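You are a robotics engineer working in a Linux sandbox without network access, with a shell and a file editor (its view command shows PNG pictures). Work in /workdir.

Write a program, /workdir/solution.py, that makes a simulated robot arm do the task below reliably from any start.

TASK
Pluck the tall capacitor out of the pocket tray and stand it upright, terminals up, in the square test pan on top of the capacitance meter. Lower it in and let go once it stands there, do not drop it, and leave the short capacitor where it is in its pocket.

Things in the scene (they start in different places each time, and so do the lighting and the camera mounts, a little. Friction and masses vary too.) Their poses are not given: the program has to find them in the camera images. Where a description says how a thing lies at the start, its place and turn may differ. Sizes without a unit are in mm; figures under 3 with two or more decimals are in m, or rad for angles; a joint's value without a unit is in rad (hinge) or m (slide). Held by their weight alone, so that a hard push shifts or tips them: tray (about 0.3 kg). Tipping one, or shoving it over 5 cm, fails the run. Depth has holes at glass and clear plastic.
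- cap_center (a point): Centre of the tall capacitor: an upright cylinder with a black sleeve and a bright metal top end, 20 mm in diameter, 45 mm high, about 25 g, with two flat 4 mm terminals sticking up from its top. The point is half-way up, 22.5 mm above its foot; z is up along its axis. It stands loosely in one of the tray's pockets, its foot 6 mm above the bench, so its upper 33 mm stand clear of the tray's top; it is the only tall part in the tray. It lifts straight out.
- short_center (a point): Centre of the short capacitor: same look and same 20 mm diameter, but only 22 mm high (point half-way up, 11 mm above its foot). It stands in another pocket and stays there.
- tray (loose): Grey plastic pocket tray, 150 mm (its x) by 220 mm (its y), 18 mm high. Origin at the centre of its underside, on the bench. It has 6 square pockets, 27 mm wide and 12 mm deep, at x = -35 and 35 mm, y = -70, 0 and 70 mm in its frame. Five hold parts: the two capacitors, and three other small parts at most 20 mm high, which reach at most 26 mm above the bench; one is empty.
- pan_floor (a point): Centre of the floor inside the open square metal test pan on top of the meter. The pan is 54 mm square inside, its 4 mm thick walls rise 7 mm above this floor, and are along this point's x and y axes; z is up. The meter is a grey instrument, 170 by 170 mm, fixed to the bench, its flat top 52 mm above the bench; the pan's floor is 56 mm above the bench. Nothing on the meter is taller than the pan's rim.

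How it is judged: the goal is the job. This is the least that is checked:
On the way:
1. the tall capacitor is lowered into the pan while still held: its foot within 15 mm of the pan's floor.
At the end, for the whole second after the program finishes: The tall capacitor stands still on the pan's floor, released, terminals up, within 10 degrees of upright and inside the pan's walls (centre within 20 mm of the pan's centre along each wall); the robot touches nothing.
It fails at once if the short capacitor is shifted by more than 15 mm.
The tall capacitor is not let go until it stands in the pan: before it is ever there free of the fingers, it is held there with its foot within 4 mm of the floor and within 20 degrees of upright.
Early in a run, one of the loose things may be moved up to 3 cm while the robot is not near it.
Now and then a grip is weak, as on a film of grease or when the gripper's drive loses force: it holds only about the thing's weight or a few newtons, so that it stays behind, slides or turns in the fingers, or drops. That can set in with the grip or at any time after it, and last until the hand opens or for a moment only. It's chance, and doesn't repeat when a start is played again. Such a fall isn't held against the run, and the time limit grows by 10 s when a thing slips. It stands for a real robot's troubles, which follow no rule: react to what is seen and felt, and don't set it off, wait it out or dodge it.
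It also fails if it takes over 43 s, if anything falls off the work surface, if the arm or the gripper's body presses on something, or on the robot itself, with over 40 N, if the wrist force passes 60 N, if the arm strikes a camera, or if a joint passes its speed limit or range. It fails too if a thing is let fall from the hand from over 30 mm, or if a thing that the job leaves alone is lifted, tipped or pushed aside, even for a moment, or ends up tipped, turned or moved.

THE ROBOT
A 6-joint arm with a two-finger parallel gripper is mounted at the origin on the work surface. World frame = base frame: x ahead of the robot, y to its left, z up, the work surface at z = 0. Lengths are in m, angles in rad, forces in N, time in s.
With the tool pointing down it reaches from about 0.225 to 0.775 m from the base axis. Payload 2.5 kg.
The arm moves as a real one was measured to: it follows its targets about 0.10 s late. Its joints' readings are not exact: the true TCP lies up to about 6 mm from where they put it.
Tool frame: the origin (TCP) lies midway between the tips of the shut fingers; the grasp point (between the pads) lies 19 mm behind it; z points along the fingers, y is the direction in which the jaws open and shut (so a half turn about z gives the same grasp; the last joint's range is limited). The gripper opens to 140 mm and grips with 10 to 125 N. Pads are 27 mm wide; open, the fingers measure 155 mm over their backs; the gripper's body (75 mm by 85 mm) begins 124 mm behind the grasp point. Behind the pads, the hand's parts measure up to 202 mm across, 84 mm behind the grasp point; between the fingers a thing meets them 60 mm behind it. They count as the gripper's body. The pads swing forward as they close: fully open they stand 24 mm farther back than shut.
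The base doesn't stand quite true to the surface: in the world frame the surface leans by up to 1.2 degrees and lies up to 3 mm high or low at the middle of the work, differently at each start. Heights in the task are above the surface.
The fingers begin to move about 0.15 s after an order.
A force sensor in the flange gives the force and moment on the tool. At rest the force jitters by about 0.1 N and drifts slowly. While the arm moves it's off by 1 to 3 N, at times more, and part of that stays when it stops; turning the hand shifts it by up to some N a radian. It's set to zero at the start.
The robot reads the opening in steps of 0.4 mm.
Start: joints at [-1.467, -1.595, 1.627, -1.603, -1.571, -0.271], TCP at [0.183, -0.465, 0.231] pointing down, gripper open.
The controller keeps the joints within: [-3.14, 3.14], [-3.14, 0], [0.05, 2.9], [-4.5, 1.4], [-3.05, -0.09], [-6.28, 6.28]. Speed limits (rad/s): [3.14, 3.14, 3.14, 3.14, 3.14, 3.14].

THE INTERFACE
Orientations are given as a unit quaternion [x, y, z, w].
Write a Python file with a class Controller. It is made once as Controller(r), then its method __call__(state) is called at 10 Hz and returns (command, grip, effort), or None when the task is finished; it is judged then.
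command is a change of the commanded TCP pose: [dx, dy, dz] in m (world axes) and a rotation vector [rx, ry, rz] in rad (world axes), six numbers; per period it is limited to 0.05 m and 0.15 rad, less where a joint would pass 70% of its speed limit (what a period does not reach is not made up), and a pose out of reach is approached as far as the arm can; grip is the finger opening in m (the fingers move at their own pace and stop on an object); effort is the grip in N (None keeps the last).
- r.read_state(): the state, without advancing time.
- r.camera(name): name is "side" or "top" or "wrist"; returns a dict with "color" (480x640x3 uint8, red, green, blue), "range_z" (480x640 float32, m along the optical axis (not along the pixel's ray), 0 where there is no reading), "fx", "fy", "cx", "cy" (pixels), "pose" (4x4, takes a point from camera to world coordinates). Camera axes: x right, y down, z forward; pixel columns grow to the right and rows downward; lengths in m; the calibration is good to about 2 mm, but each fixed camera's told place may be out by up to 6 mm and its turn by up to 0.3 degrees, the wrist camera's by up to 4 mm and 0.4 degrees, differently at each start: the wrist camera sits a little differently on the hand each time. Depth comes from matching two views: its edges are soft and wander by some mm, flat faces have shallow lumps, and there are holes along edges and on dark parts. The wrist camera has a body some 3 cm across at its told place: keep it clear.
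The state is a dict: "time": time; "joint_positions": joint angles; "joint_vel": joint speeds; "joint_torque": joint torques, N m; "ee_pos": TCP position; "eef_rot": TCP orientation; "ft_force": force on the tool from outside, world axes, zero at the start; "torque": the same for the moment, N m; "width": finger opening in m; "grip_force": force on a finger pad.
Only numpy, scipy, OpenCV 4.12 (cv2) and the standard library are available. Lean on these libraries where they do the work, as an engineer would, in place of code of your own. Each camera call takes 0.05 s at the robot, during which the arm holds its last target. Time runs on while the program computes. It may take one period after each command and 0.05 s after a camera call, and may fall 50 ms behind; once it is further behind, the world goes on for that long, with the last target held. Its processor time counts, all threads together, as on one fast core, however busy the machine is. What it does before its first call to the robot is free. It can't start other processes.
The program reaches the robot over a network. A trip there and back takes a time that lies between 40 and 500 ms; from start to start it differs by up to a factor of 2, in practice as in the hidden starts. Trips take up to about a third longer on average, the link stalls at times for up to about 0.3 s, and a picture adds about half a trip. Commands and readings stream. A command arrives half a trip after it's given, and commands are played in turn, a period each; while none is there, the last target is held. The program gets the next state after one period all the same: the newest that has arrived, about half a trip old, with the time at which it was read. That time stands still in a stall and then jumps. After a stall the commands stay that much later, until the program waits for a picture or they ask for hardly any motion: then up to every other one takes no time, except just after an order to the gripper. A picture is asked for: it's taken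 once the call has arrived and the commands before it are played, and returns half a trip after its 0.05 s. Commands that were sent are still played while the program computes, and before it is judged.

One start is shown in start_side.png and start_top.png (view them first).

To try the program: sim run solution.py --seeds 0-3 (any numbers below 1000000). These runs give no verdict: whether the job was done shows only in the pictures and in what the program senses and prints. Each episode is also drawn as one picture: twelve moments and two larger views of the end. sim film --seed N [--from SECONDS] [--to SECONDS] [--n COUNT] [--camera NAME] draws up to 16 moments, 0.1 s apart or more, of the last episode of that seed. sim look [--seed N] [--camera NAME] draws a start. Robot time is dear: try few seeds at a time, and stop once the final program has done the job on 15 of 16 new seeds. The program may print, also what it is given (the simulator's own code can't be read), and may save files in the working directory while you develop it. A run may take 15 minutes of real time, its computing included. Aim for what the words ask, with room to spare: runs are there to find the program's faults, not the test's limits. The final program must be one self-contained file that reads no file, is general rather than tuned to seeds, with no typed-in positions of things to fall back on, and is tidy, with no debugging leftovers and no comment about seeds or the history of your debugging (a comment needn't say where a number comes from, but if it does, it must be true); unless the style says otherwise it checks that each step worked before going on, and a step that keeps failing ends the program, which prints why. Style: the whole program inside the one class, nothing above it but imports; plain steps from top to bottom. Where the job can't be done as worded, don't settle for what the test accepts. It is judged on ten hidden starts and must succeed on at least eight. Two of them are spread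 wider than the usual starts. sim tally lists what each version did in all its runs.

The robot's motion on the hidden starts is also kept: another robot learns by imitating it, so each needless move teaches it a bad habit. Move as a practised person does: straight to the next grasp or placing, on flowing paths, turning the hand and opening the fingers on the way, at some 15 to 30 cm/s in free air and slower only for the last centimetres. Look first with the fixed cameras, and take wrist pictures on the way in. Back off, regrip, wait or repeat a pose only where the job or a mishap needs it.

View /workdir/start_side.png

View /workdir/start_top.png

```bash
cd /workdir; ls -la; sim --help; sim run --help; sim look --help; sim film --help; python3 -V; nproc
```

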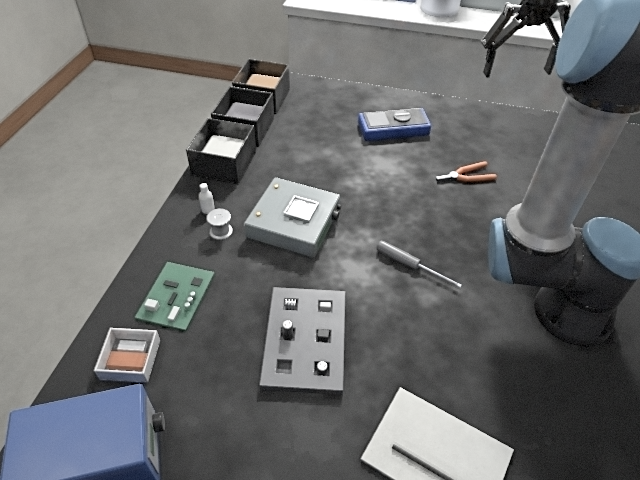

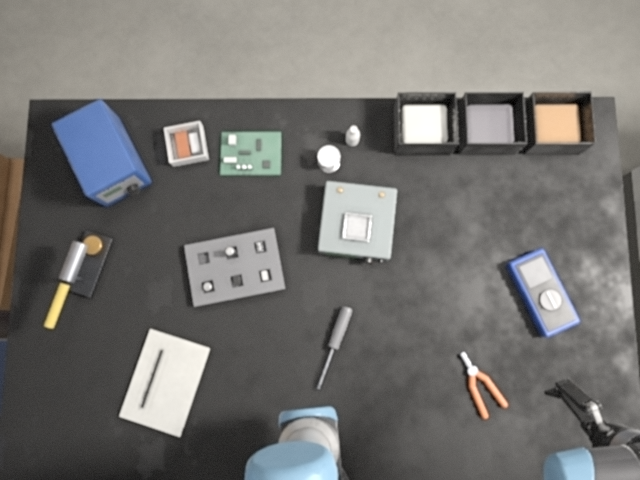

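```text
total 796
drwxr-xr-x  3 agent agent   4096 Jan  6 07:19 .
drwxr-xr-x 23 root  root    4096 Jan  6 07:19 ..
drwxr-xr-x  2 agent agent   4096 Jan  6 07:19 pics
-rw-r--r--  1 agent agent 426542 Jan  1  1970 start_side.png
-rw-r--r--  1 agent agent 369730 Jan  1  1970 start_top.png
usage: sim [-h] {run,look,film,tally} ...

positional arguments:
  {run,look,film,tally}

options:
  -h, --help            show this help message and exit
usage: sim run [-h] [--seeds SEEDS] [--film] program

positional arguments:
  program

options:
  -h, --help     show this help message and exit
  --seeds SEEDS
  --film
usage: sim look [-h] [--seed SEED] [--camera CAMERA]

options:
  -h, --help       show this help message and exit
  --seed SEED
  --camera CAMERA
usage: sim film [-h] [--seed SEED] [--from START] [--to STOP] [--n N]
                [--camera CAMERA]

options:
  -h, --help       show this help message and exit
  --seed SEED
  --from START
  --to STOP
  --n N
  --camera CAMERA
Python 3.13.15
4
```

```bash
cd /workdir; for s in 1 2 3 4 5 6; do sim look --seed $s --camera top; done; sim look --seed 1 --camera wrist; ls pics; sim tally; python3 -c "import cv2,scipy,matplotlib"
```

```text
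picture: /workdir/pics/look_1.png
picture: /workdir/pics/look_2.png
picture: /workdir/pics/look_3.png
picture: /workdir/pics/look_4.png
picture: /workdir/pics/look_5.png
picture: /workdir/pics/look_6.png
picture: /workdir/pics/look_7.png
look_1.png
look_2.png
look_3.png
look_4.png
look_5.png
look_6.png
look_7.png
no runs yet
Traceback (most recent call last):
  File "<string>", line 1, in <module>
    import cv2,scipy,matplotlib
ModuleNotFoundError: No module named 'matplotlib'
```

```bash
cd /workdir; python3 -c "
import cv2,numpy as np
im=[cv2.imread(f'pics/look_{i}.png') for i in range(1,8)]
print([i.shape for i in im])
im=[cv2.resize(i,(640,480)) for i in im]
cv2.imwrite('m.png',np.vstack([np.hstack(im[:3]),np.hstack(im[3:6])]))"
```

View /workdir/m.png

View /workdir/pics/look_7.png

```text
[(480, 640, 3), (480, 640, 3), (480, 640, 3), (480, 640, 3), (480, 640, 3), (480, 640, 3), (480, 640, 3)]
```

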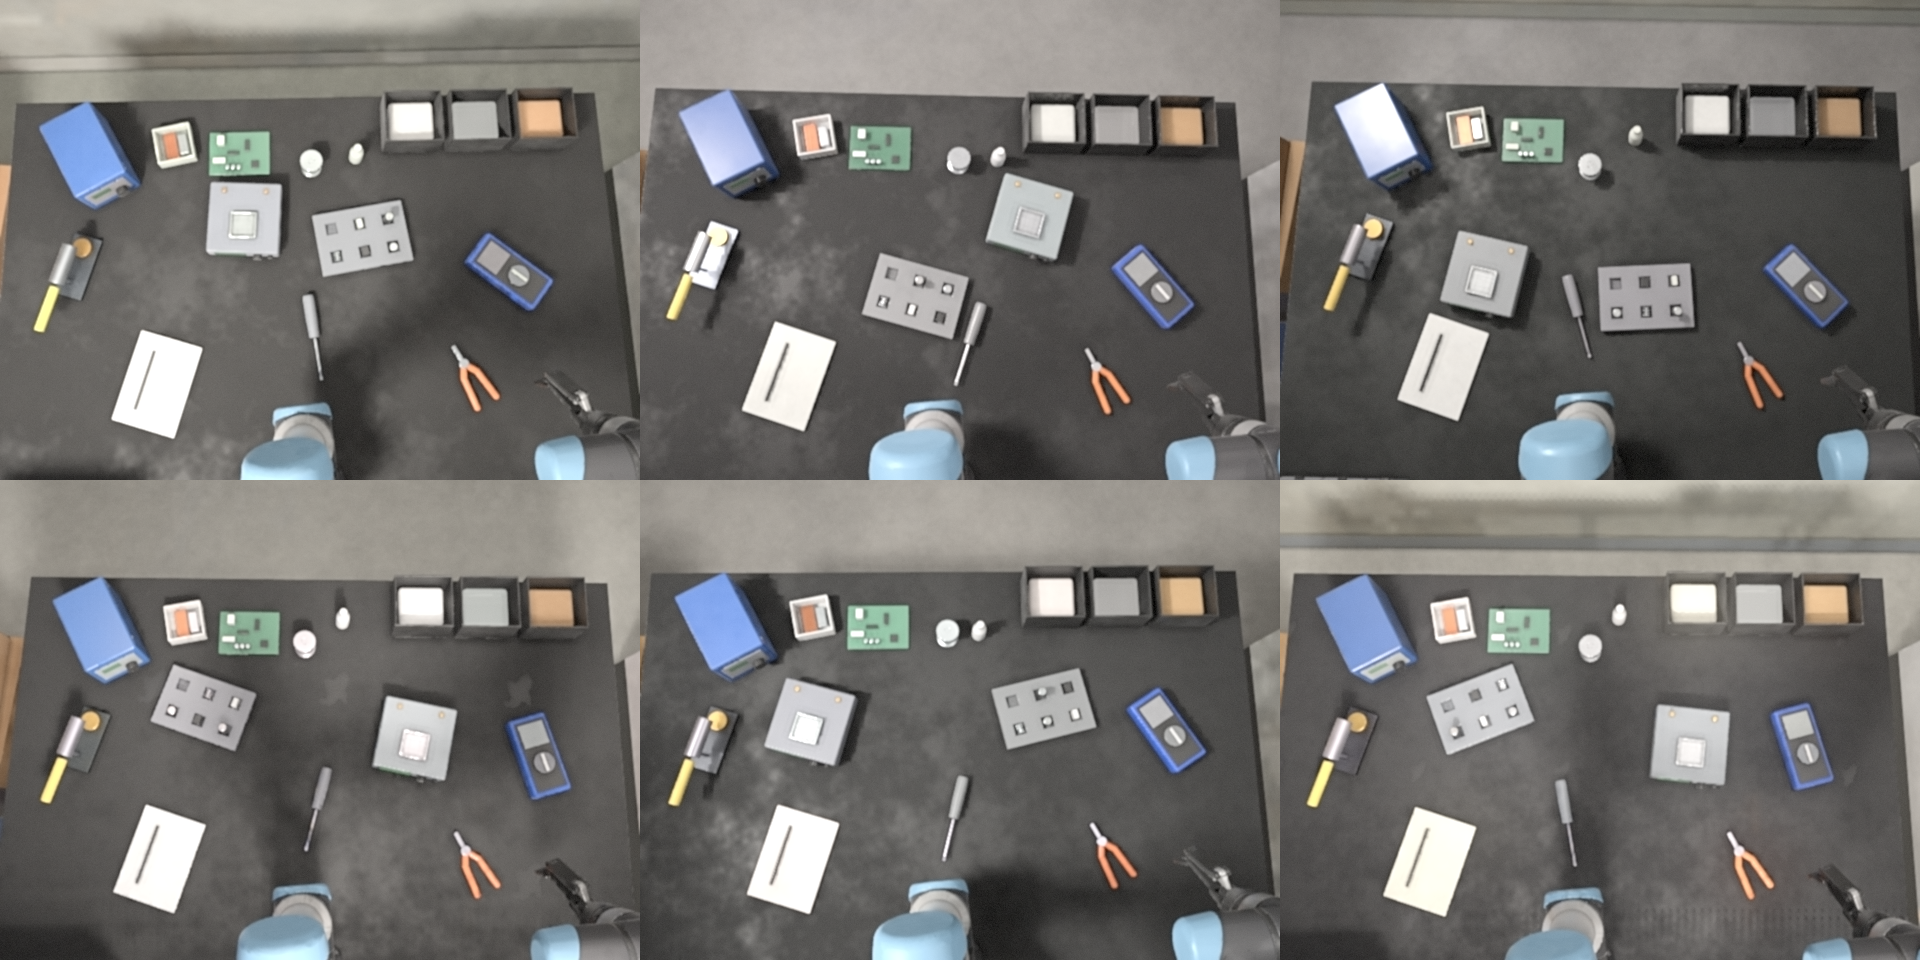

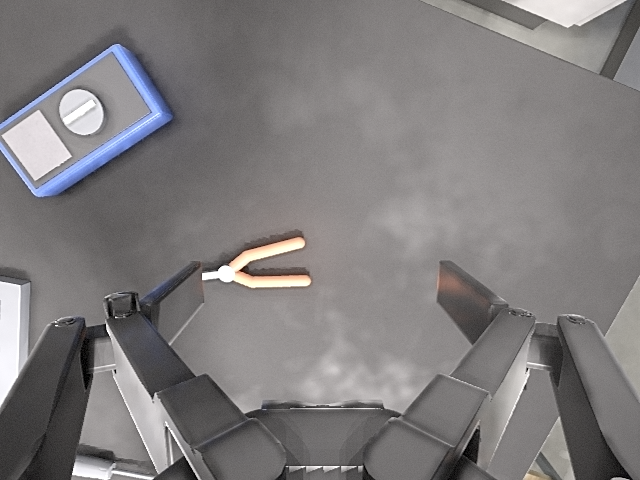

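```bash
cd /workdir; mkdir -p data; cat > probe.py <<'E'
import numpy as np, pickle, time, os, glob
class Controller:
    def __init__(s, r):
        s.r=r; s.n=0
    def __call__(s, st):
        d={'st':st}
        for c in ('top','side','wrist'):
            t=s.r.read_state()['time']
            d[c]=s.r.camera(c)
            print(c,t,s.r.read_state()['time'])
        k=len(glob.glob('/workdir/data/p_*.pkl'))
        pickle.dump(d,open(f'/workdir/data/p_{k}_{os.getpid()}.pkl','wb'))
        print(k,st)
        for c in ('top','side','wrist'): print(c,{k:v for k,v in d[c].items() if k not in('color','range_z')})
        return None
E
sim run probe.py --seeds 0-3; ls data; sim tally
```

```text
seed 0: ran (1.9 s)
  peaks (forces smoothed over 0.04 s; joint_speed as a share of its limit): {'wrist_N': 0.04, 'joint_speed': 0.0}
  printed:
    top 0.0 0.1333
    side 0.1333 0.375
    wrist 0.375 0.55
    3 {'time': 0.0, 'joint_positions': array([-1.467312, -1.5945  ,  1.627212, -1.6035  , -1.5708  , -0.27132 ]), 'joint_vel': array([ 0.00141724, -0.00067427, -0.00289546, -0.00082517, -0.00245628,
            0.0001287 ]), 'joint_torque': array([-1.64366309e-01, -2.19643386e+01, -2.37505830e+01, -2.71006224e+00,
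           -1.42990805e-02,  1.29809091e-02]), 'ee_pos': array([ 0.18304283, -0.46529523,  0.23119296]), 'eef_rot': array([ 8.26465500e-01, -5.62987368e-01, -4.08980329e-06, -1.99511811e-06]), 'ft_force': array([0., 0., 0.]), 'torque': array([-6.57360591e-05, -9.24927352e-04,  5.59498174e-04]), 'grip_force': 0.0, 'width': 0.13986}
    top {'fx': 553.8771580510132, 'fy': 553.8771580510132, 'cx': 314.54996674909637, 'cy': 239.30096304738282, 'pose': array([[-0.00731047, -0.98604312,  0.16632958,  0.35121702],
           [-0.99992631,  0.00882045,  0.00834135, -0.03291618],
           [-0.00969204, -0.16625634, -0.98603493,  1.32327918],
           [ 0.        ,  0.        ,  0.        ,  1.        ]])}
    side {'fx': 530.998931154397, 'fy': 530.998931154397, 'cx': 311.30072857099503, 'cy': 231.6837784862396, 'pose': array([[-0.96485292, -0.19858045,  0.17211812,  0.36707106],
           [-0.26250741,  0.69792399, -0.66632722,  0.74098057],
           [ 0.01219419, -0.68809004, -0.72552284,  0.89266158],
           [ 0.        ,  0.        ,  0.        ,  1.        ]])}
    wrist {'fx': 350.67224418548363, 'fy': 350.67224418548363, 'cx': 318.8223787442272, 'cy': 235.59091724316622, 'pose': array([[-9.30321183e-01, -3.58776403e-01, -7.60393890e-02,
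             2.11705874e-01],
           [-3.66745682e-01,  9.10283972e-01,  1.92043471e-01,
            -5.27705040e-01],
           [ 3.16771387e-04,  2.06549227e-01, -9.78436159e-01,
             4.54542966e-01],
           [ 0.00000000e+00,  0.00000000e+00,  0.00000000e+00,
             1.00000000e+00]])}
seed 1: ran (1.73 s)
  peaks (forces smoothed over 0.04 s; joint_speed as a share of its limit): {'wrist_N': 0.02, 'joint_speed': 0.0}
  printed:
    top 0.0 0.1083
    side 0.1083 0.25
    wrist 0.25 0.4083
    1 {'time': 0.0, 'joint_positions': array([-1.4673  , -1.5945  ,  1.6272  , -1.603512, -1.5708  , -0.271296]), 'joint_vel': array([-0.00033276,  0.00068168, -0.00208648, -0.000789  ,  0.003075  ,
            0.00216504]), 'joint_torque': array([  0.40603231, -22.45891065, -23.70718172,  -2.68528124,
             0.05456527,   0.03019997]), 'ee_pos': array([ 0.18304929, -0.4653014 ,  0.23120006]), 'eef_rot': array([ 8.26462122e-01, -5.62992327e-01,  3.65451616e-06,  7.17146848e-06]), 'ft_force': array([0., 0., 0.]), 'torque': array([0.01072043, 0.00714654, 0.00403958]), 'grip_force': 0.0, 'width': 0.13986}
    top {'fx': 553.8771580510132, 'fy': 553.8771580510132, 'cx': 314.54996674909637, 'cy': 239.30096304738282, 'pose': array([[-1.99545632e-02, -9.87266996e-01,  1.57815381e-01,
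             3.55511373e-01],
           [-9.99795627e-01,  2.02163713e-02,  5.36775283e-05,
            -6.13946804e-03],
           [-3.24344839e-03, -1.57782057e-01, -9.87468634e-01,
             1.34513474e+00],
           [ 0.00000000e+00,  0.00000000e+00,  0.00000000e+00,
             1.00000000e+00]])}
    side {'fx': 530.998931154397, 'fy': 530.998931154397, 'cx': 311.30072857099503, 'cy': 231.6837784862396, 'pose': array([[-0.97351036, -0.16695801,  0.15621333,  0.38118861],
           [-0.2286348 ,  0.70508932, -0.67124897,  0.76618253],
           [ 0.00192604, -0.68918363, -0.72458417,  0.89795305],
           [ 0.        ,  0.        ,  0.        ,  1.        ]])}
    wrist {'fx': 350.67224418548363, 'fy': 350.67224418548363, 'cx': 318.8223787442272, 'cy': 235.59091724316622, 'pose': array([[-9.30321164e-01, -3.58776464e-01, -7.60393402e-02,
             2.11707855e-01],
           [-3.66745732e-01,  9.10283981e-01,  1.92043331e-01,
            -5.27704452e-01],
           [ 3.16765929e-04,  2.06549079e-01, -9.78436190e-01,
             4.54544953e-01],
           [ 0.00000000e+00,  0.00000000e+00,  0.00000000e+00,
             1.00000000e+00]])}
seed 2: ran (1.9 s)
  peaks (forces smoothed over 0.04 s; joint_speed as a share of its limit): {'wrist_N': 0.03, 'joint_speed': 0.0}
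  printed:
    top 0.0 0.2333
    side 0.2333 0.3833
    wrist 0.3833 0.55
    2 {'time': 0.0, 'joint_positions': array([-1.467288, -1.5945  ,  1.627212, -1.6035  , -1.570812, -0.271284]), 'joint_vel': array([-0.00116632, -0.00137757,  0.00172877,  0.00090614,  0.00133128,
           -0.00186868]), 'joint_torque': array([-2.95959872e-01, -2.19330603e+01, -2.37566588e+01, -2.71493530e+00,
           -1.93150070e-02, -2.33536292e-02]), 'ee_pos': array([ 0.1830499 , -0.46529126,  0.23119296]), 'eef_rot': array([ 8.26462122e-01, -5.62992327e-01, -8.67307316e-06,  1.87723727e-06]), 'ft_force': array([0., 0., 0.]), 'torque': array([-0.00016457,  0.00155744,  0.00117446]), 'grip_force': 0.0, 'width': 0.13986}
    top {'fx': 553.8771580510132, 'fy': 553.8771580510132, 'cx': 314.54996674909637, 'cy': 239.30096304738282, 'pose': array([[ 0.01436551, -0.98463583,  0.1740285 ,  0.33994512],
           [-0.99983545, -0.01607361, -0.00840956, -0.00934101],
           [ 0.01107762, -0.17387905, -0.98470471,  1.345865  ],
           [ 0.        ,  0.        ,  0.        ,  1.        ]])}
    side {'fx': 530.998931154397, 'fy': 530.998931154397, 'cx': 311.30072857099503, 'cy': 231.6837784862396, 'pose': array([[-0.96404708, -0.19042048,  0.18534634,  0.35936618],
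           [-0.26567797,  0.70468498, -0.65790143,  0.7563335 ],
           [-0.00533287, -0.68349039, -0.72994003,  0.92712376],
           [ 0.        ,  0.        ,  0.        ,  1.        ]])}
    wrist {'fx': 350.67224418548363, 'fy': 350.67224418548363, 'cx': 318.8223787442272, 'cy': 235.59091724316622, 'pose': array([[-9.30321188e-01, -3.58776421e-01, -7.60392526e-02,
             2.11707743e-01],
           [-3.66745672e-01,  9.10284003e-01,  1.92043346e-01,
            -5.27700617e-01],
           [ 3.16690754e-04,  2.06549061e-01, -9.78436194e-01,
             4.54547622e-01],
           [ 0.00000000e+00,  0.00000000e+00,  0.00000000e+00,
             1.00000000e+00]])}
seed 3: ran (1.74 s)
  peaks (forces smoothed over 0.04 s; joint_speed as a share of its limit): {'wrist_N': 0.03, 'joint_speed': 0.0}
  printed:
    top 0.0 0.1083
    side 0.1083 0.2667
    wrist 0.2667 0.4167
    0 {'time': 0.0, 'joint_positions': array([-1.4673  , -1.5945  ,  1.6272  , -1.6035  , -1.570788, -0.271296]), 'joint_vel': array([-0.00079008,  0.00163635,  0.00033036,  0.00065669, -0.00045359,
           -0.00131342]), 'joint_torque': array([-5.10430471e-01, -2.24003187e+01, -2.37377396e+01, -2.65993063e+00,
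           -3.35013891e-02, -4.62368156e-03]), 'ee_pos': array([ 0.18305296, -0.46529687,  0.23119886]), 'eef_rot': array([ 8.26462122e-01, -5.62992327e-01,  4.36559496e-06, -1.28396569e-06]), 'ft_force': array([0., 0., 0.]), 'torque': array([-0.0084396 ,  0.00132187,  0.00643372]), 'grip_force': 0.0, 'width': 0.13986}
    top {'fx': 553.8771580510132, 'fy': 553.8771580510132, 'cx': 314.54996674909637, 'cy': 239.30096304738282, 'pose': array([[ 0.02335298, -0.98636755,  0.16289167,  0.33101759],
           [-0.99966965, -0.02129007,  0.01439874, -0.01519772],
           [-0.01073448, -0.16317411, -0.98653889,  1.34141504],
           [ 0.        ,  0.        ,  0.        ,  1.        ]])}
    side {'fx': 530.998931154397, 'fy': 530.998931154397, 'cx': 311.30072857099503, 'cy': 231.6837784862396, 'pose': array([[-0.96726566, -0.16772383,  0.19043599,  0.32881734],
           [-0.25343877,  0.6765739 , -0.69138741,  0.76965266],
           [-0.01288188, -0.71701916, -0.69693442,  0.88002233],
           [ 0.        ,  0.        ,  0.        ,  1.        ]])}
    wrist {'fx': 350.67224418548363, 'fy': 350.67224418548363, 'cx': 318.8223787442272, 'cy': 235.59091724316622, 'pose': array([[-9.30321040e-01, -3.58776812e-01, -7.60392165e-02,
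             2.11706611e-01],
           [-3.66746047e-01,  9.10283873e-01,  1.92043244e-01,
            -5.27704102e-01],
           [ 3.16609887e-04,  2.06548952e-01, -9.78436217e-01,
             4.54544066e-01],
           [ 0.00000000e+00,  0.00000000e+00,  0.00000000e+00,
             1.00000000e+00]])}
4 run
p_0_1251.pkl
p_1_1249.pkl
p_2_1250.pkl
p_3_1248.pkl
version 1, probe.py: 4 runs, on seeds 0-3; peak wrist force 0 N, highest fall 0 mm, largest shift of a thing to be left alone 0 mm
The program as it stands hasn't run.
```

```bash
cd /workdir; cat > viz.py <<'E'
import numpy as np, cv2, pickle, glob
from scipy.spatial.transform import Rotation as R
def cloud(c):
    z=c['range_z']; v,u=np.mgrid[:480,:640]
    P=np.stack([(u-c['cx'])/c['fx']*z,(v-c['cy'])/c['fy']*z,z],-1)
    return P@c['pose'][:3,:3].T+c['pose'][:3,3], z>0
def plane(P,ok):
    m=ok&(P[...,0]>.2)&(P[...,0]<.8)&(abs(P[...,1])<.5)&(abs(P[...,2])<.03)
    Q=P[m]; A=np.c_[Q[:,:2],np.ones(len(Q))]; k=np.ones(len(Q),bool)
    for t in (.01,.006,.004,.003,.003):
        p=np.linalg.lstsq(A[k],Q[k,2],rcond=None)[0]; k=abs(A@p-Q[:,2])<t
    return p,np.std((A@p-Q[:,2])[k])
def col(h,ok,lo=-.01,hi=.08):
    im=cv2.applyColorMap((np.clip((h-lo)/(hi-lo),0,1)*255).astype('u1'),cv2.COLORMAP_TURBO); im[~ok]=0; return im
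if __name__=='__main__':
  rows=[]
  for f in sorted(glob.glob('data/p_*')):
    d=pickle.load(open(f,'rb')); row=[]
    for n in('top','side'):
        P,ok=cloud(d[n]); p,s=plane(P,ok); print(f,n,p,s)
        h=P[...,2]-P[...,:2]@p[:2]-p[2]
        sl=np.s_[130:370,140:460] if n=='top' else np.s_[160:460,120:520]
        row+=[cv2.resize(col(h,ok)[sl],(640,480),interpolation=0)]
        if n=='side':row+=[cv2.resize(d[n]['color'][...,::-1][sl],(640,480))]
    rows.append(np.hstack(row))
    T=np.eye(4);T[:3,:3]=R.from_quat(d['st']['eef_rot']).as_matrix();T[:3,3]=d['st']['ee_pos']
    print(np.round(np.linalg.inv(T)@d['wrist']['pose'],4))
  cv2.imwrite('m.png',np.vstack(rows))
E
python3 viz.py
```

View /workdir/m.png

```text
data/p_0_1251.pkl top [ 0.01630915  0.00287053 -0.00912525] 0.00165641847178272
data/p_0_1251.pkl side [ 0.01997572  0.00024249 -0.00789302] 0.0015809325850290106
[[ 7.000e-04 -9.784e-01 -2.066e-01  6.860e-02]
 [ 1.000e+00  6.000e-04  5.000e-04 -3.800e-03]
 [-3.000e-04 -2.066e-01  9.784e-01 -2.233e-01]
 [ 0.000e+00  0.000e+00  0.000e+00  1.000e+00]]
data/p_1_1249.pkl top [-0.01719191  0.0044445   0.00444862] 0.001655526614516822
data/p_1_1249.pkl side [-0.01901615 -0.00303768  0.01098013] 0.001575205601389369
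[[ 7.000e-04 -9.784e-01 -2.066e-01  6.860e-02]
 [ 1.000e+00  6.000e-04  5.000e-04 -3.800e-03]
 [-3.000e-04 -2.066e-01  9.784e-01 -2.233e-01]
 [ 0.000e+00  0.000e+00  0.000e+00  1.000e+00]]
data/p_2_1250.pkl top [ 0.00427758  0.01545467 -0.00210077] 0.0016462012104073082
data/p_2_1250.pkl side [ 0.0068838   0.01595027 -0.01114412] 0.001583566434596019
[[ 7.000e-04 -9.784e-01 -2.065e-01  6.860e-02]
 [ 1.000e+00  6.000e-04  4.000e-04 -3.800e-03]
 [-3.000e-04 -2.065e-01  9.784e-01 -2.234e-01]
 [ 0.000e+00  0.000e+00  0.000e+00  1.000e+00]]
data/p_3_1248.pkl top [-0.00215011  0.01352274  0.00724954] 0.0016552036786497504
data/p_3_1248.pkl side [-0.00650472  0.01361791  0.00736287] 0.001563750231477538
[[ 7.000e-04 -9.784e-01 -2.065e-01  6.860e-02]
 [ 1.000e+00  6.000e-04  5.000e-04 -3.800e-03]
 [-3.000e-04 -2.065e-01  9.784e-01 -2.234e-01]
 [ 0.000e+00  0.000e+00  0.000e+00  1.000e+00]]
```

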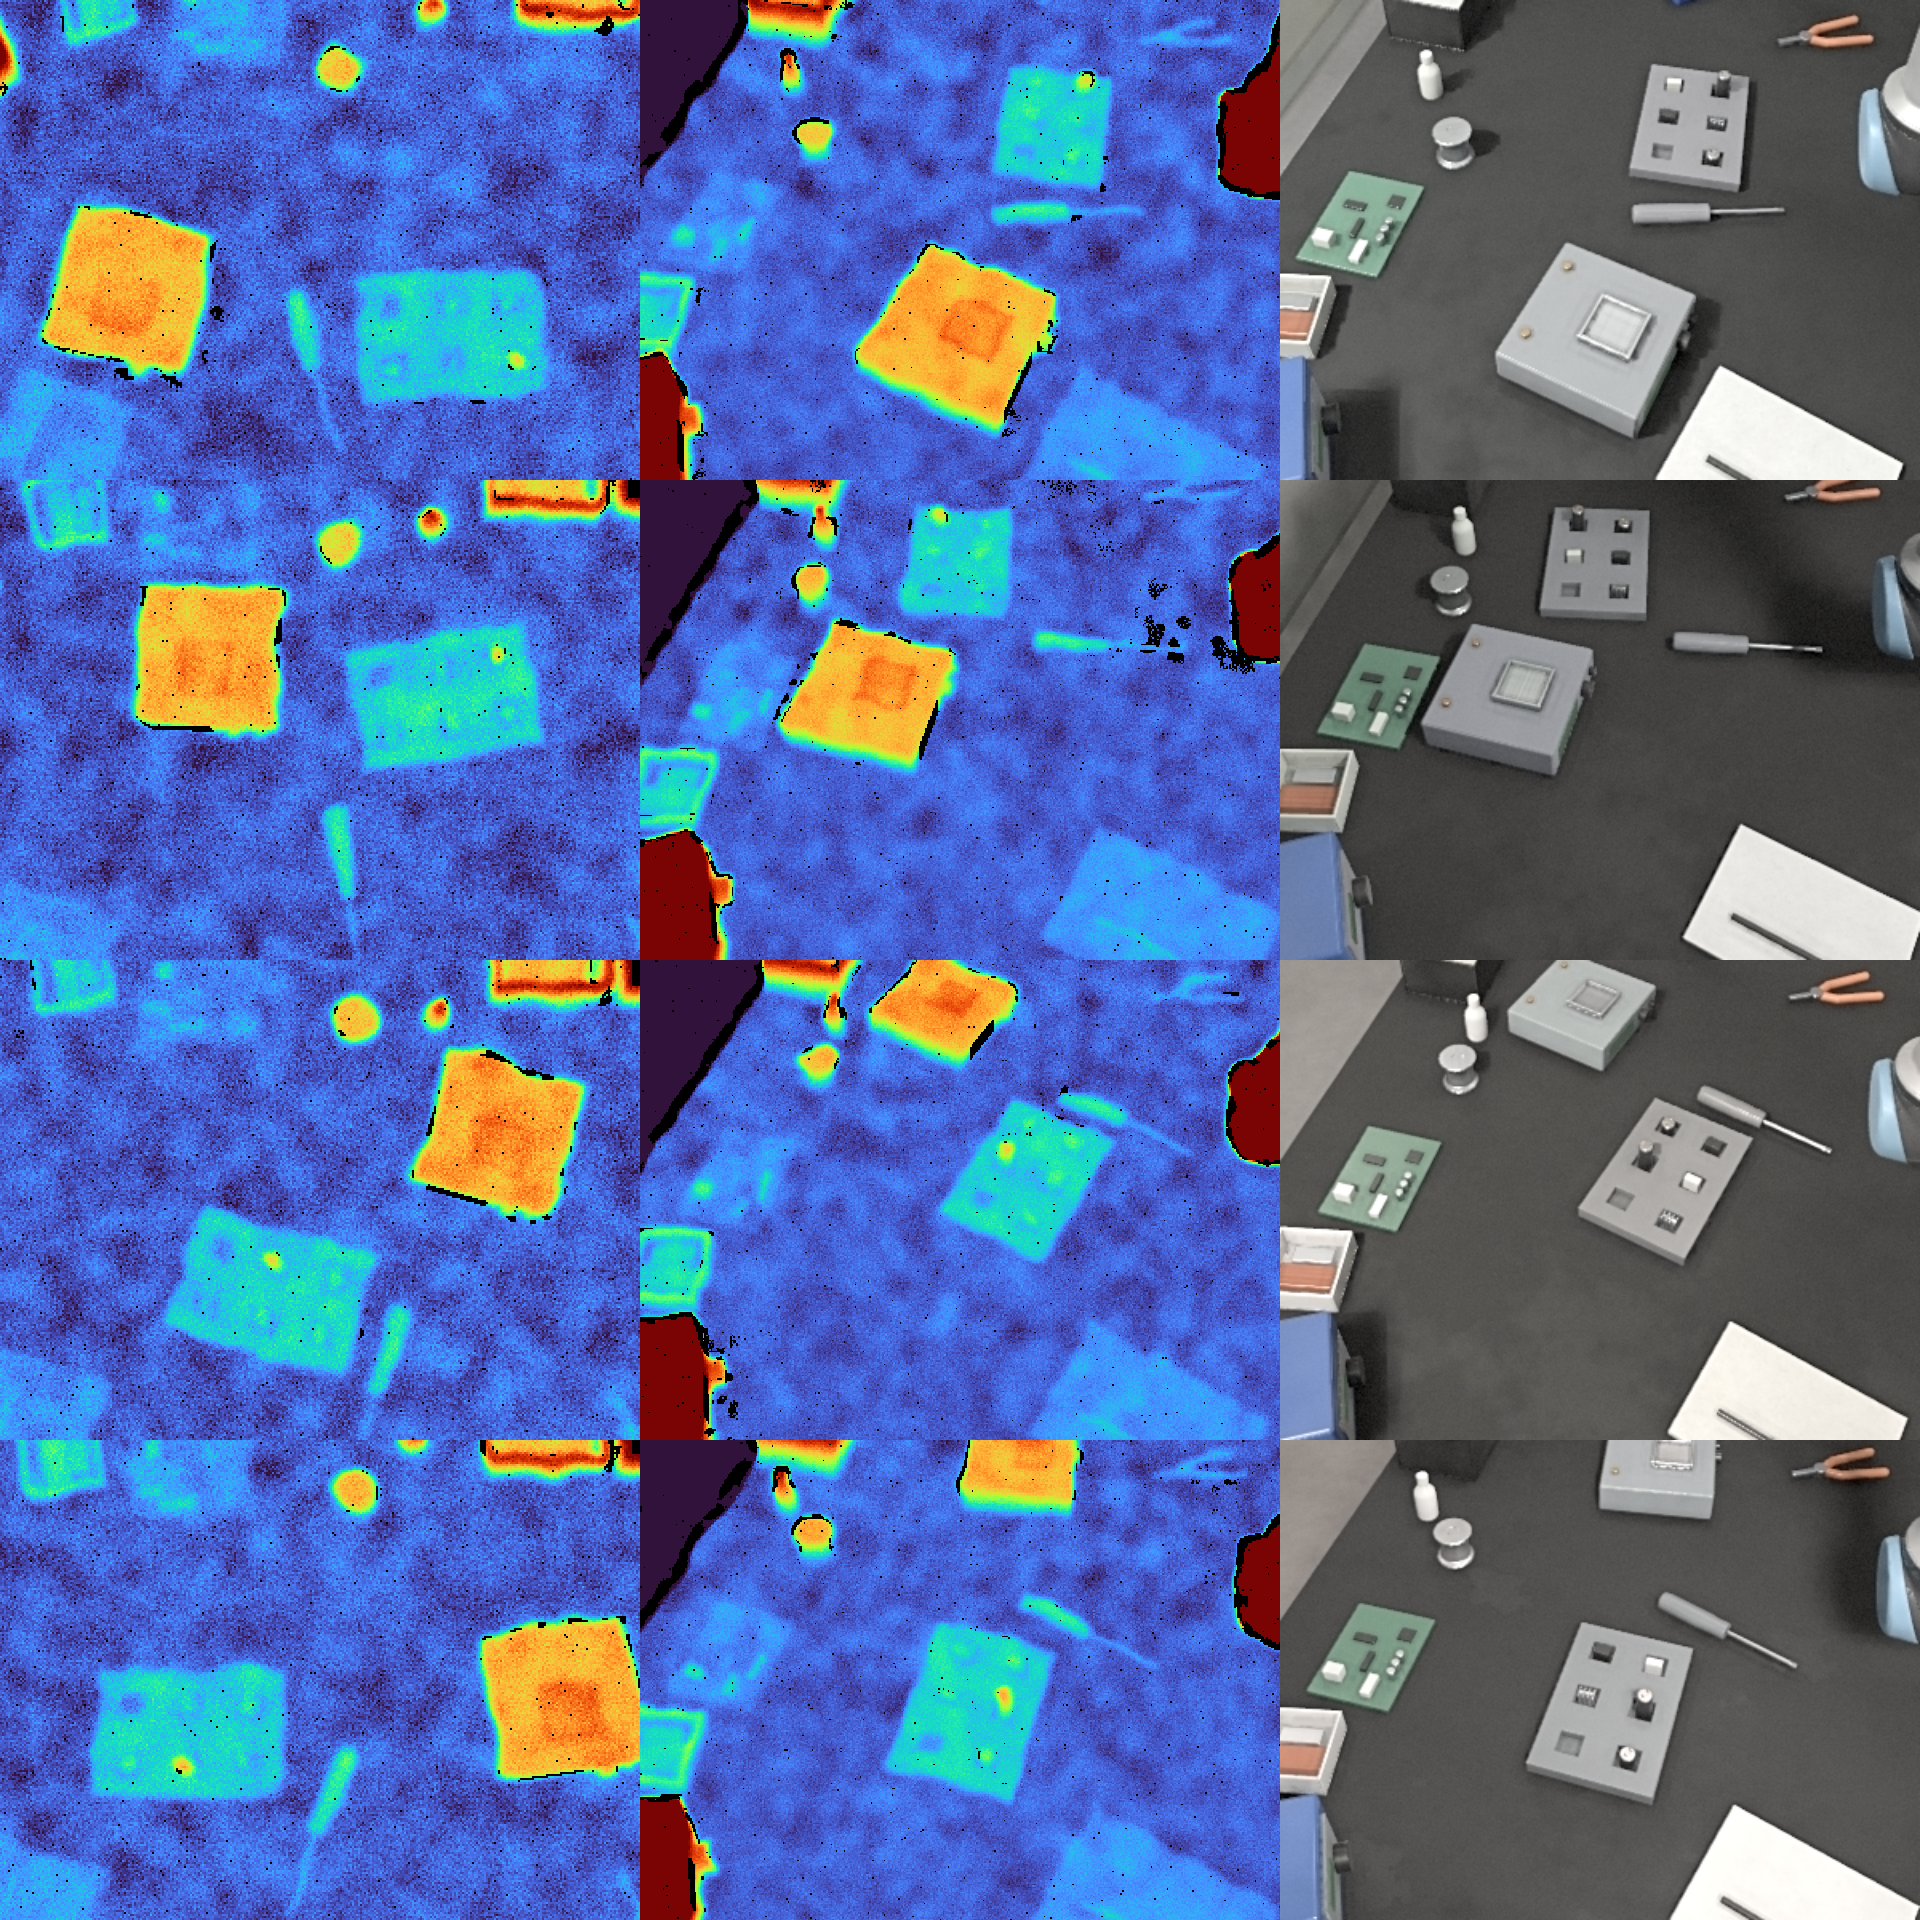

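```bash
cd /workdir; cat > t1.py <<'E'
from viz import *
import time
def ortho(c,plane,centre,yaw,half,res,height):
    n=int(round(half/res)); g=np.arange(-n,n+1)*res
    a,b=np.meshgrid(g,g,indexing='ij')
    x=centre[0]+a*np.cos(yaw)-b*np.sin(yaw); y=centre[1]+a*np.sin(yaw)+b*np.cos(yaw)
    P=np.stack([x,y,plane[0]*x+plane[1]*y+plane[2]+height],-1)
    Q=(P-c['pose'][:3,3])@c['pose'][:3,:3]
    return (Q[...,0]/Q[...,2]*c['fx']+c['cx']).astype('f4'),(Q[...,1]/Q[...,2]*c['fy']+c['cy']).astype('f4')
def find(c,p,h,size,height,tol):
    res=.004; cen=np.array([.5,0])
    u,v=ortho(c,p,cen,0,.6,res,height)
    H=cv2.remap(h,u,v,0); m=(abs(H-height)<tol).astype('f4'); n=len(m)//2
    best=[]
    for deg in range(0,180,3):
        M=cv2.getRotationMatrix2D((n,n),-deg,1); r=cv2.warpAffine(m,M,m.shape)
        k=[int(round(s/res))|1 for s in size[::-1]]
        i=cv2.boxFilter(r,-1,k,normalize=False); o=cv2.boxFilter(r,-1,(k[0]+8,k[1]+8),normalize=False)
        _,s,_,l=cv2.minMaxLoc((2*i-o)/(k[0]*k[1]))
        q=cv2.invertAffineTransform(M)@[*l,1]
        best.append((s,deg,cen+(q[::-1]-n)*res))
    return max(best,key=lambda b:b[0])
rows=[]
for f in sorted(glob.glob('data/p_*')):
    d=pickle.load(open(f,'rb')); row=[]
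    for nm in ('top','side'):
        c=d[nm];P,ok=cloud(c); p,s=plane(P,ok)
        h=(P[...,2]-P[...,:2]@p[:2]-p[2]).astype('f4'); h[~ok]=0; h=cv2.medianBlur(h,3)
        t=time.time();T=find(c,p,h,(.15,.22),.018,.008);M=find(c,p,h,(.17,.17),.055,.012);print(nm,T,M,time.time()-t)
        u,v=ortho(c,p,M[2],np.radians(M[1]),.1,.0007,.058)
        row+=[cv2.remap(c['color'][...,::-1],u,v,2),col(cv2.remap(h,u,v,1),u>0,.045,.068)]
        if nm=='top':
            u,v=ortho(c,p,T[2],np.radians(T[1]),.13,.0007*1.3,.018)
            row+=[cv2.remap(c['color'][...,::-1],u,v,2),col(cv2.remap(h,u,v,1),u>0,.0,.06)]
    rows.append(np.hstack(row))
cv2.imwrite('m.png',np.vstack(rows))
E
python3 t1.py
```

View /workdir/m.png

```text
top (0.8703962564468384, 0, array([ 0.412, -0.12 ])) (0.8752366304397583, 78, array([0.45682828, 0.25862754])) 0.08629965782165527
side (0.897907555103302, 3, array([ 0.41356902, -0.10867238])) (0.9148790240287781, 168, array([0.45624228, 0.27510955])) 0.0855398178100586
top (0.9089698195457458, 9, array([ 0.57200914, -0.12224027])) (0.8848025798797607, 0, array([0.616, 0.16 ])) 0.08434653282165527
side (0.8944966197013855, 9, array([ 0.57263488, -0.12619102])) (0.9261589050292969, 84, array([0.61743109, 0.16060492])) 0.08441996574401855
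top (0.8821905851364136, 165, array([0.43618452, 0.07093367])) (0.8788840770721436, 75, array([ 0.6285919 , -0.20010028])) 0.08108258247375488
side (0.9023137092590332, 165, array([0.44211878, 0.0776258 ])) (0.9230929017066956, 72, array([ 0.62792779, -0.18877097])) 0.08142709732055664
top (0.8797202706336975, 0, array([0.484, 0.168])) (0.909622311592102, 9, array([ 0.51821992, -0.2684549 ])) 0.08114051818847656
side (0.9067599177360535, 0, array([0.476, 0.172])) (0.864098846912384, 6, array([ 0.50686885, -0.25668817])) 0.07701539993286133
```

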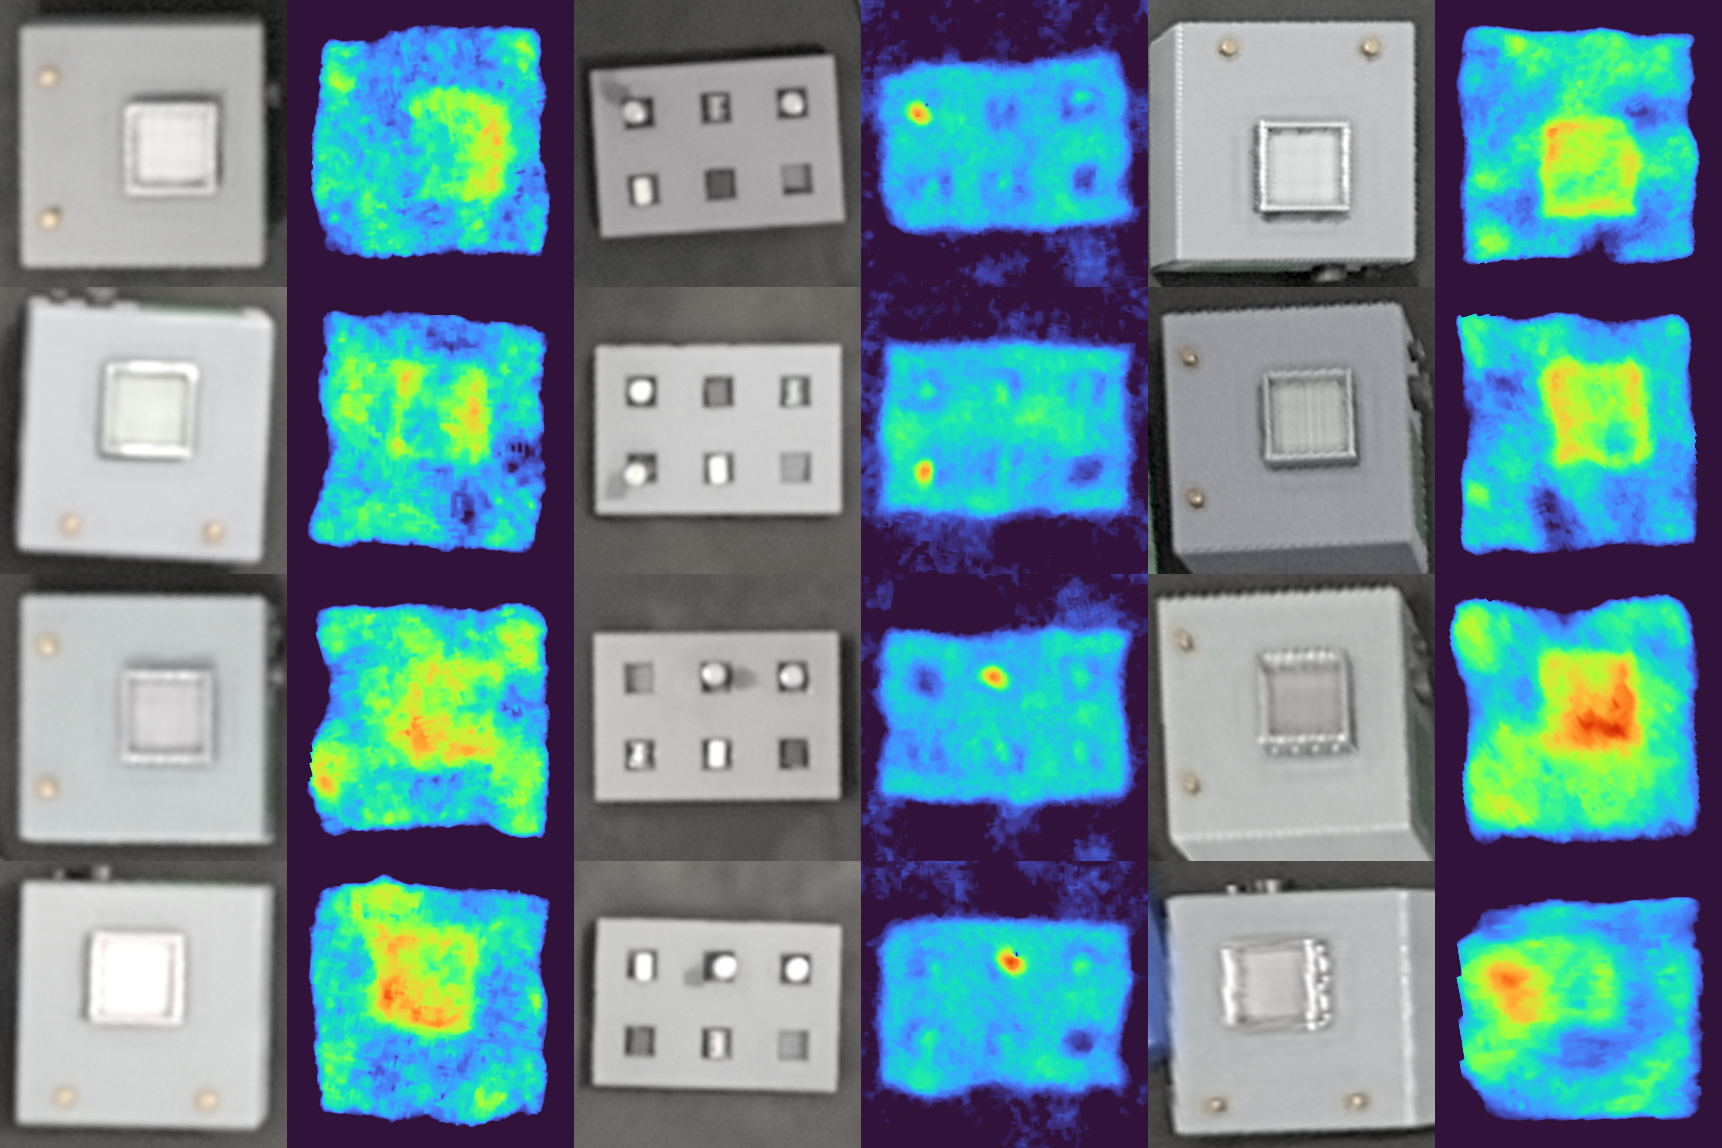

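```bash
cd /workdir; cat > probe2.py <<'E'
import numpy as np, cv2, pickle, os
from scipy.spatial.transform import Rotation as R
class Controller:
    def __init__(s, r):
        s.r=r; s.g=s.run(); s.log=[]; s.pics=[]; s.grip=.14; s.eff=20
    def __call__(s, st):
        s.st=st
        c=next(s.g,None)
        s.log.append((st,None if c is None else s.pos.copy(),s.grip))
        if c is None:
            pickle.dump((s.log,s.pics),open(f'/workdir/data/q_{os.getpid()}.pkl','wb')); return None
        return c,s.grip,s.eff
    def look(s,n,tag):
        c=s.r.camera(n); s.pics.append((tag,c,s.r.read_state(),s.pos.copy()))
        z=c['range_z']; v,u=np.mgrid[:480,:640]
        P=np.stack([(u-c['cx'])/c['fx']*z,(v-c['cy'])/c['fy']*z,z],-1)
        return c,P@c['pose'][:3,:3].T+c['pose'][:3,3], z>0
    def ortho(s,c,centre,yaw,half,res,height):
        n=int(round(half/res)); g=np.arange(-n,n+1)*res; plane=s.p
        a,b=np.meshgrid(g,g,indexing='ij')
        x=centre[0]+a*np.cos(yaw)-b*np.sin(yaw); y=centre[1]+a*np.sin(yaw)+b*np.cos(yaw)
        P=np.stack([x,y,plane[0]*x+plane[1]*y+plane[2]+height],-1)
        Q=(P-c['pose'][:3,3])@c['pose'][:3,:3]
        return (Q[...,0]/Q[...,2]*c['fx']+c['cx']).astype('f4'),(Q[...,1]/Q[...,2]*c['fy']+c['cy']).astype('f4'),P
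    def find(s,c,h,size,height,tol):
        res=.004; cen=np.array([.5,0])
        u,v,_=s.ortho(c,cen,0,.6,res,height)
        H=cv2.remap(h,u,v,0); m=(abs(H-height)<tol).astype('f4'); n=len(m)//2
        best=[]
        for deg in range(0,180,3):
            M=cv2.getRotationMatrix2D((n,n),-deg,1); r=cv2.warpAffine(m,M,m.shape)
            k=[int(round(x/res))|1 for x in size[::-1]]
            i=cv2.boxFilter(r,-1,k,normalize=False); o=cv2.boxFilter(r,-1,(k[0]+8,k[1]+8),normalize=False)
            _,sc,_,l=cv2.minMaxLoc((2*i-o)/(k[0]*k[1]))
            q=cv2.invertAffineTransform(M)@[*l,1]
            best.append((sc,np.radians(deg),cen+(q[::-1]-n)*res))
        return max(best,key=lambda b:b[0])
    def go(s,p,v=.25):
        a=s.pos.copy(); L=np.linalg.norm(p-a); n=max(3,int(np.ceil(1.5*L/v/.1)))
        for i in range(1,n+1):
            t=i/n; q=a+(p-a)*(3*t*t-2*t**3); d=q-s.pos; s.pos=q
            yield np.r_[d,0,0,0]
    def wait(s,n):
        for _ in range(n): yield np.zeros(6)
    def run(s):
        s.pos=s.st['ee_pos'].copy()
        c,P,ok=s.look('top','top')
        m=ok&(P[...,0]>.2)&(P[...,0]<.8)&(abs(P[...,1])<.5)&(abs(P[...,2])<.03)
        Q=P[m][::5]; A=np.c_[Q[:,:2],np.ones(len(Q))]; k=np.ones(len(Q),bool)
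        for t in (.01,.006,.004,.003,.003):
            p=np.linalg.lstsq(A[k],Q[k,2],rcond=None)[0]; k=abs(A@p-Q[:,2])<t
        s.p=p
        h=(P[...,2]-P[...,:2]@p[:2]-p[2]).astype('f4'); h[~ok]=0; h=cv2.medianBlur(h,3)
        T=s.find(c,h,(.15,.22),.018,.008);M=s.find(c,h,(.17,.17),.055,.012)
        u,v,W=s.ortho(c,T[2],T[1],.1,.002,.048); H=cv2.GaussianBlur(cv2.remap(h,u,v,1),(0,0),2); H[:22]=0;H[-22:]=0
        cap=W[np.unravel_index(H.argmax(),H.shape)]
        u,v,W=s.ortho(c,M[2],M[1],.07,.001,.06); g=cv2.remap(c['color'].mean(2).astype('f4'),u,v,1)
        G=np.hypot(cv2.Sobel(g,-1,1,0),cv2.Sobel(g,-1,0,1))
        S=cv2.boxFilter(G,-1,(67,67),normalize=False)-cv2.boxFilter(G,-1,(49,49),normalize=False); S=S[33:-33,33:-33]
        pan=W[33:-33,33:-33][np.unravel_index(S.argmax(),S.shape)]
        print(cap,pan)
        s.look('wrist','start')
        s.grip=.05
        yield from s.go(cap+[0,0,.08]); s.look('wrist','hover_moving')
        yield from s.wait(4)
        c,P,ok=s.look('wrist','hover')
        def refine(P,ok,cap):
            d=np.linalg.norm(P[...,:2]-cap[:2],axis=-1); dz=P[...,2]-cap[2]
            tray=np.median(P[ok&(d<.06)&(abs(dz+.03)<.012)][:,2])
            m=ok&(d<.05)&(abs(P[...,2]-tray-.033)<.005)
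            return np.r_[np.median(P[m][:,:2],0),tray+.033]
        cap=refine(P,ok,cap); print(cap)
        yield from s.go(cap+[0,0,.025],.15); s.look('wrist','low'); 
        yield from s.go(cap+[0,0,-.024],.1); yield from s.wait(2); s.look('wrist','around')
        s.grip=0; yield from s.wait(10); s.look('wrist','gripped')
        yield from s.go(s.pos+[0,0,.09],.2); s.look('wrist','lifted')
        yield from s.go(pan+[0,0,.055]); c,P,ok=s.look('wrist','pan')
        d=np.linalg.norm(P[...,:2]-pan[:2],axis=-1)
        top=np.median(P[ok&(d<.08)&(d>.045)&(abs(P[...,2]-pan[2]+.008)<.012)][:,2]); print(top,pan[2]-.008)
        pan[2]=top+.004
        yield from s.go(pan+[0,0,.021+.007],.1)
        yield from s.wait(2); f0=s.st['ft_force'][2]
        for i in range(16):
            if s.st['ft_force'][2]-f0>3: break
            s.pos[2]-=.0008; yield np.r_[0,0,-.0008,0,0,0]
        print('contact',i,s.st['ee_pos'][2]-pan[2])
        yield from s.wait(4); s.look('wrist','down')
        s.grip=.05; yield from s.wait(7)
        yield from s.go(s.pos+[0,0,.07],.15); s.look('wrist','end')
E
sim run probe2.py --seeds 0-1; ls data pics
```

```text
seed 0: ran (18.17 s, 0.13 s of it while the program computed)
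  peaks (forces smoothed over 0.04 s; joint_speed as a share of its limit): {'wrist_N': 19.09, 'joint_speed': 0.23}
  printed:
    [0.444      0.17       0.05658112] [ 0.50101818 -0.28130404  0.06222668]
    [0.43875493 0.17167151 0.05256507]
    0.048138092871484545 0.05422667724136749
    contact 11 0.021054970667162082
seed 1: ran (15.57 s, 0.12 s of it while the program computed)
  peaks (forces smoothed over 0.04 s; joint_speed as a share of its limit): {'wrist_N': 11.87, 'joint_speed': 0.16}
  printed:
    [ 0.61425271 -0.18439717  0.0410293 ] [0.606      0.159      0.05473955]
    [ 0.6221327  -0.18861297  0.04545269]
    0.04612655165597496 0.04673954610509439
    contact 10 0.021303618042144187
seed 0 drawn, picture: /workdir/pics/film_6_0.png
seed 1 drawn, picture: /workdir/pics/film_6_1.png
2 run
data:
p_0_1251.pkl
p_1_1249.pkl
p_2_1250.pkl
p_3_1248.pkl
q_1837.pkl
q_1838.pkl

pics:
film_6_0.png
film_6_1.png
look_1.png
look_2.png
look_3.png
look_4.png
look_5.png
look_6.png
look_7.png
```

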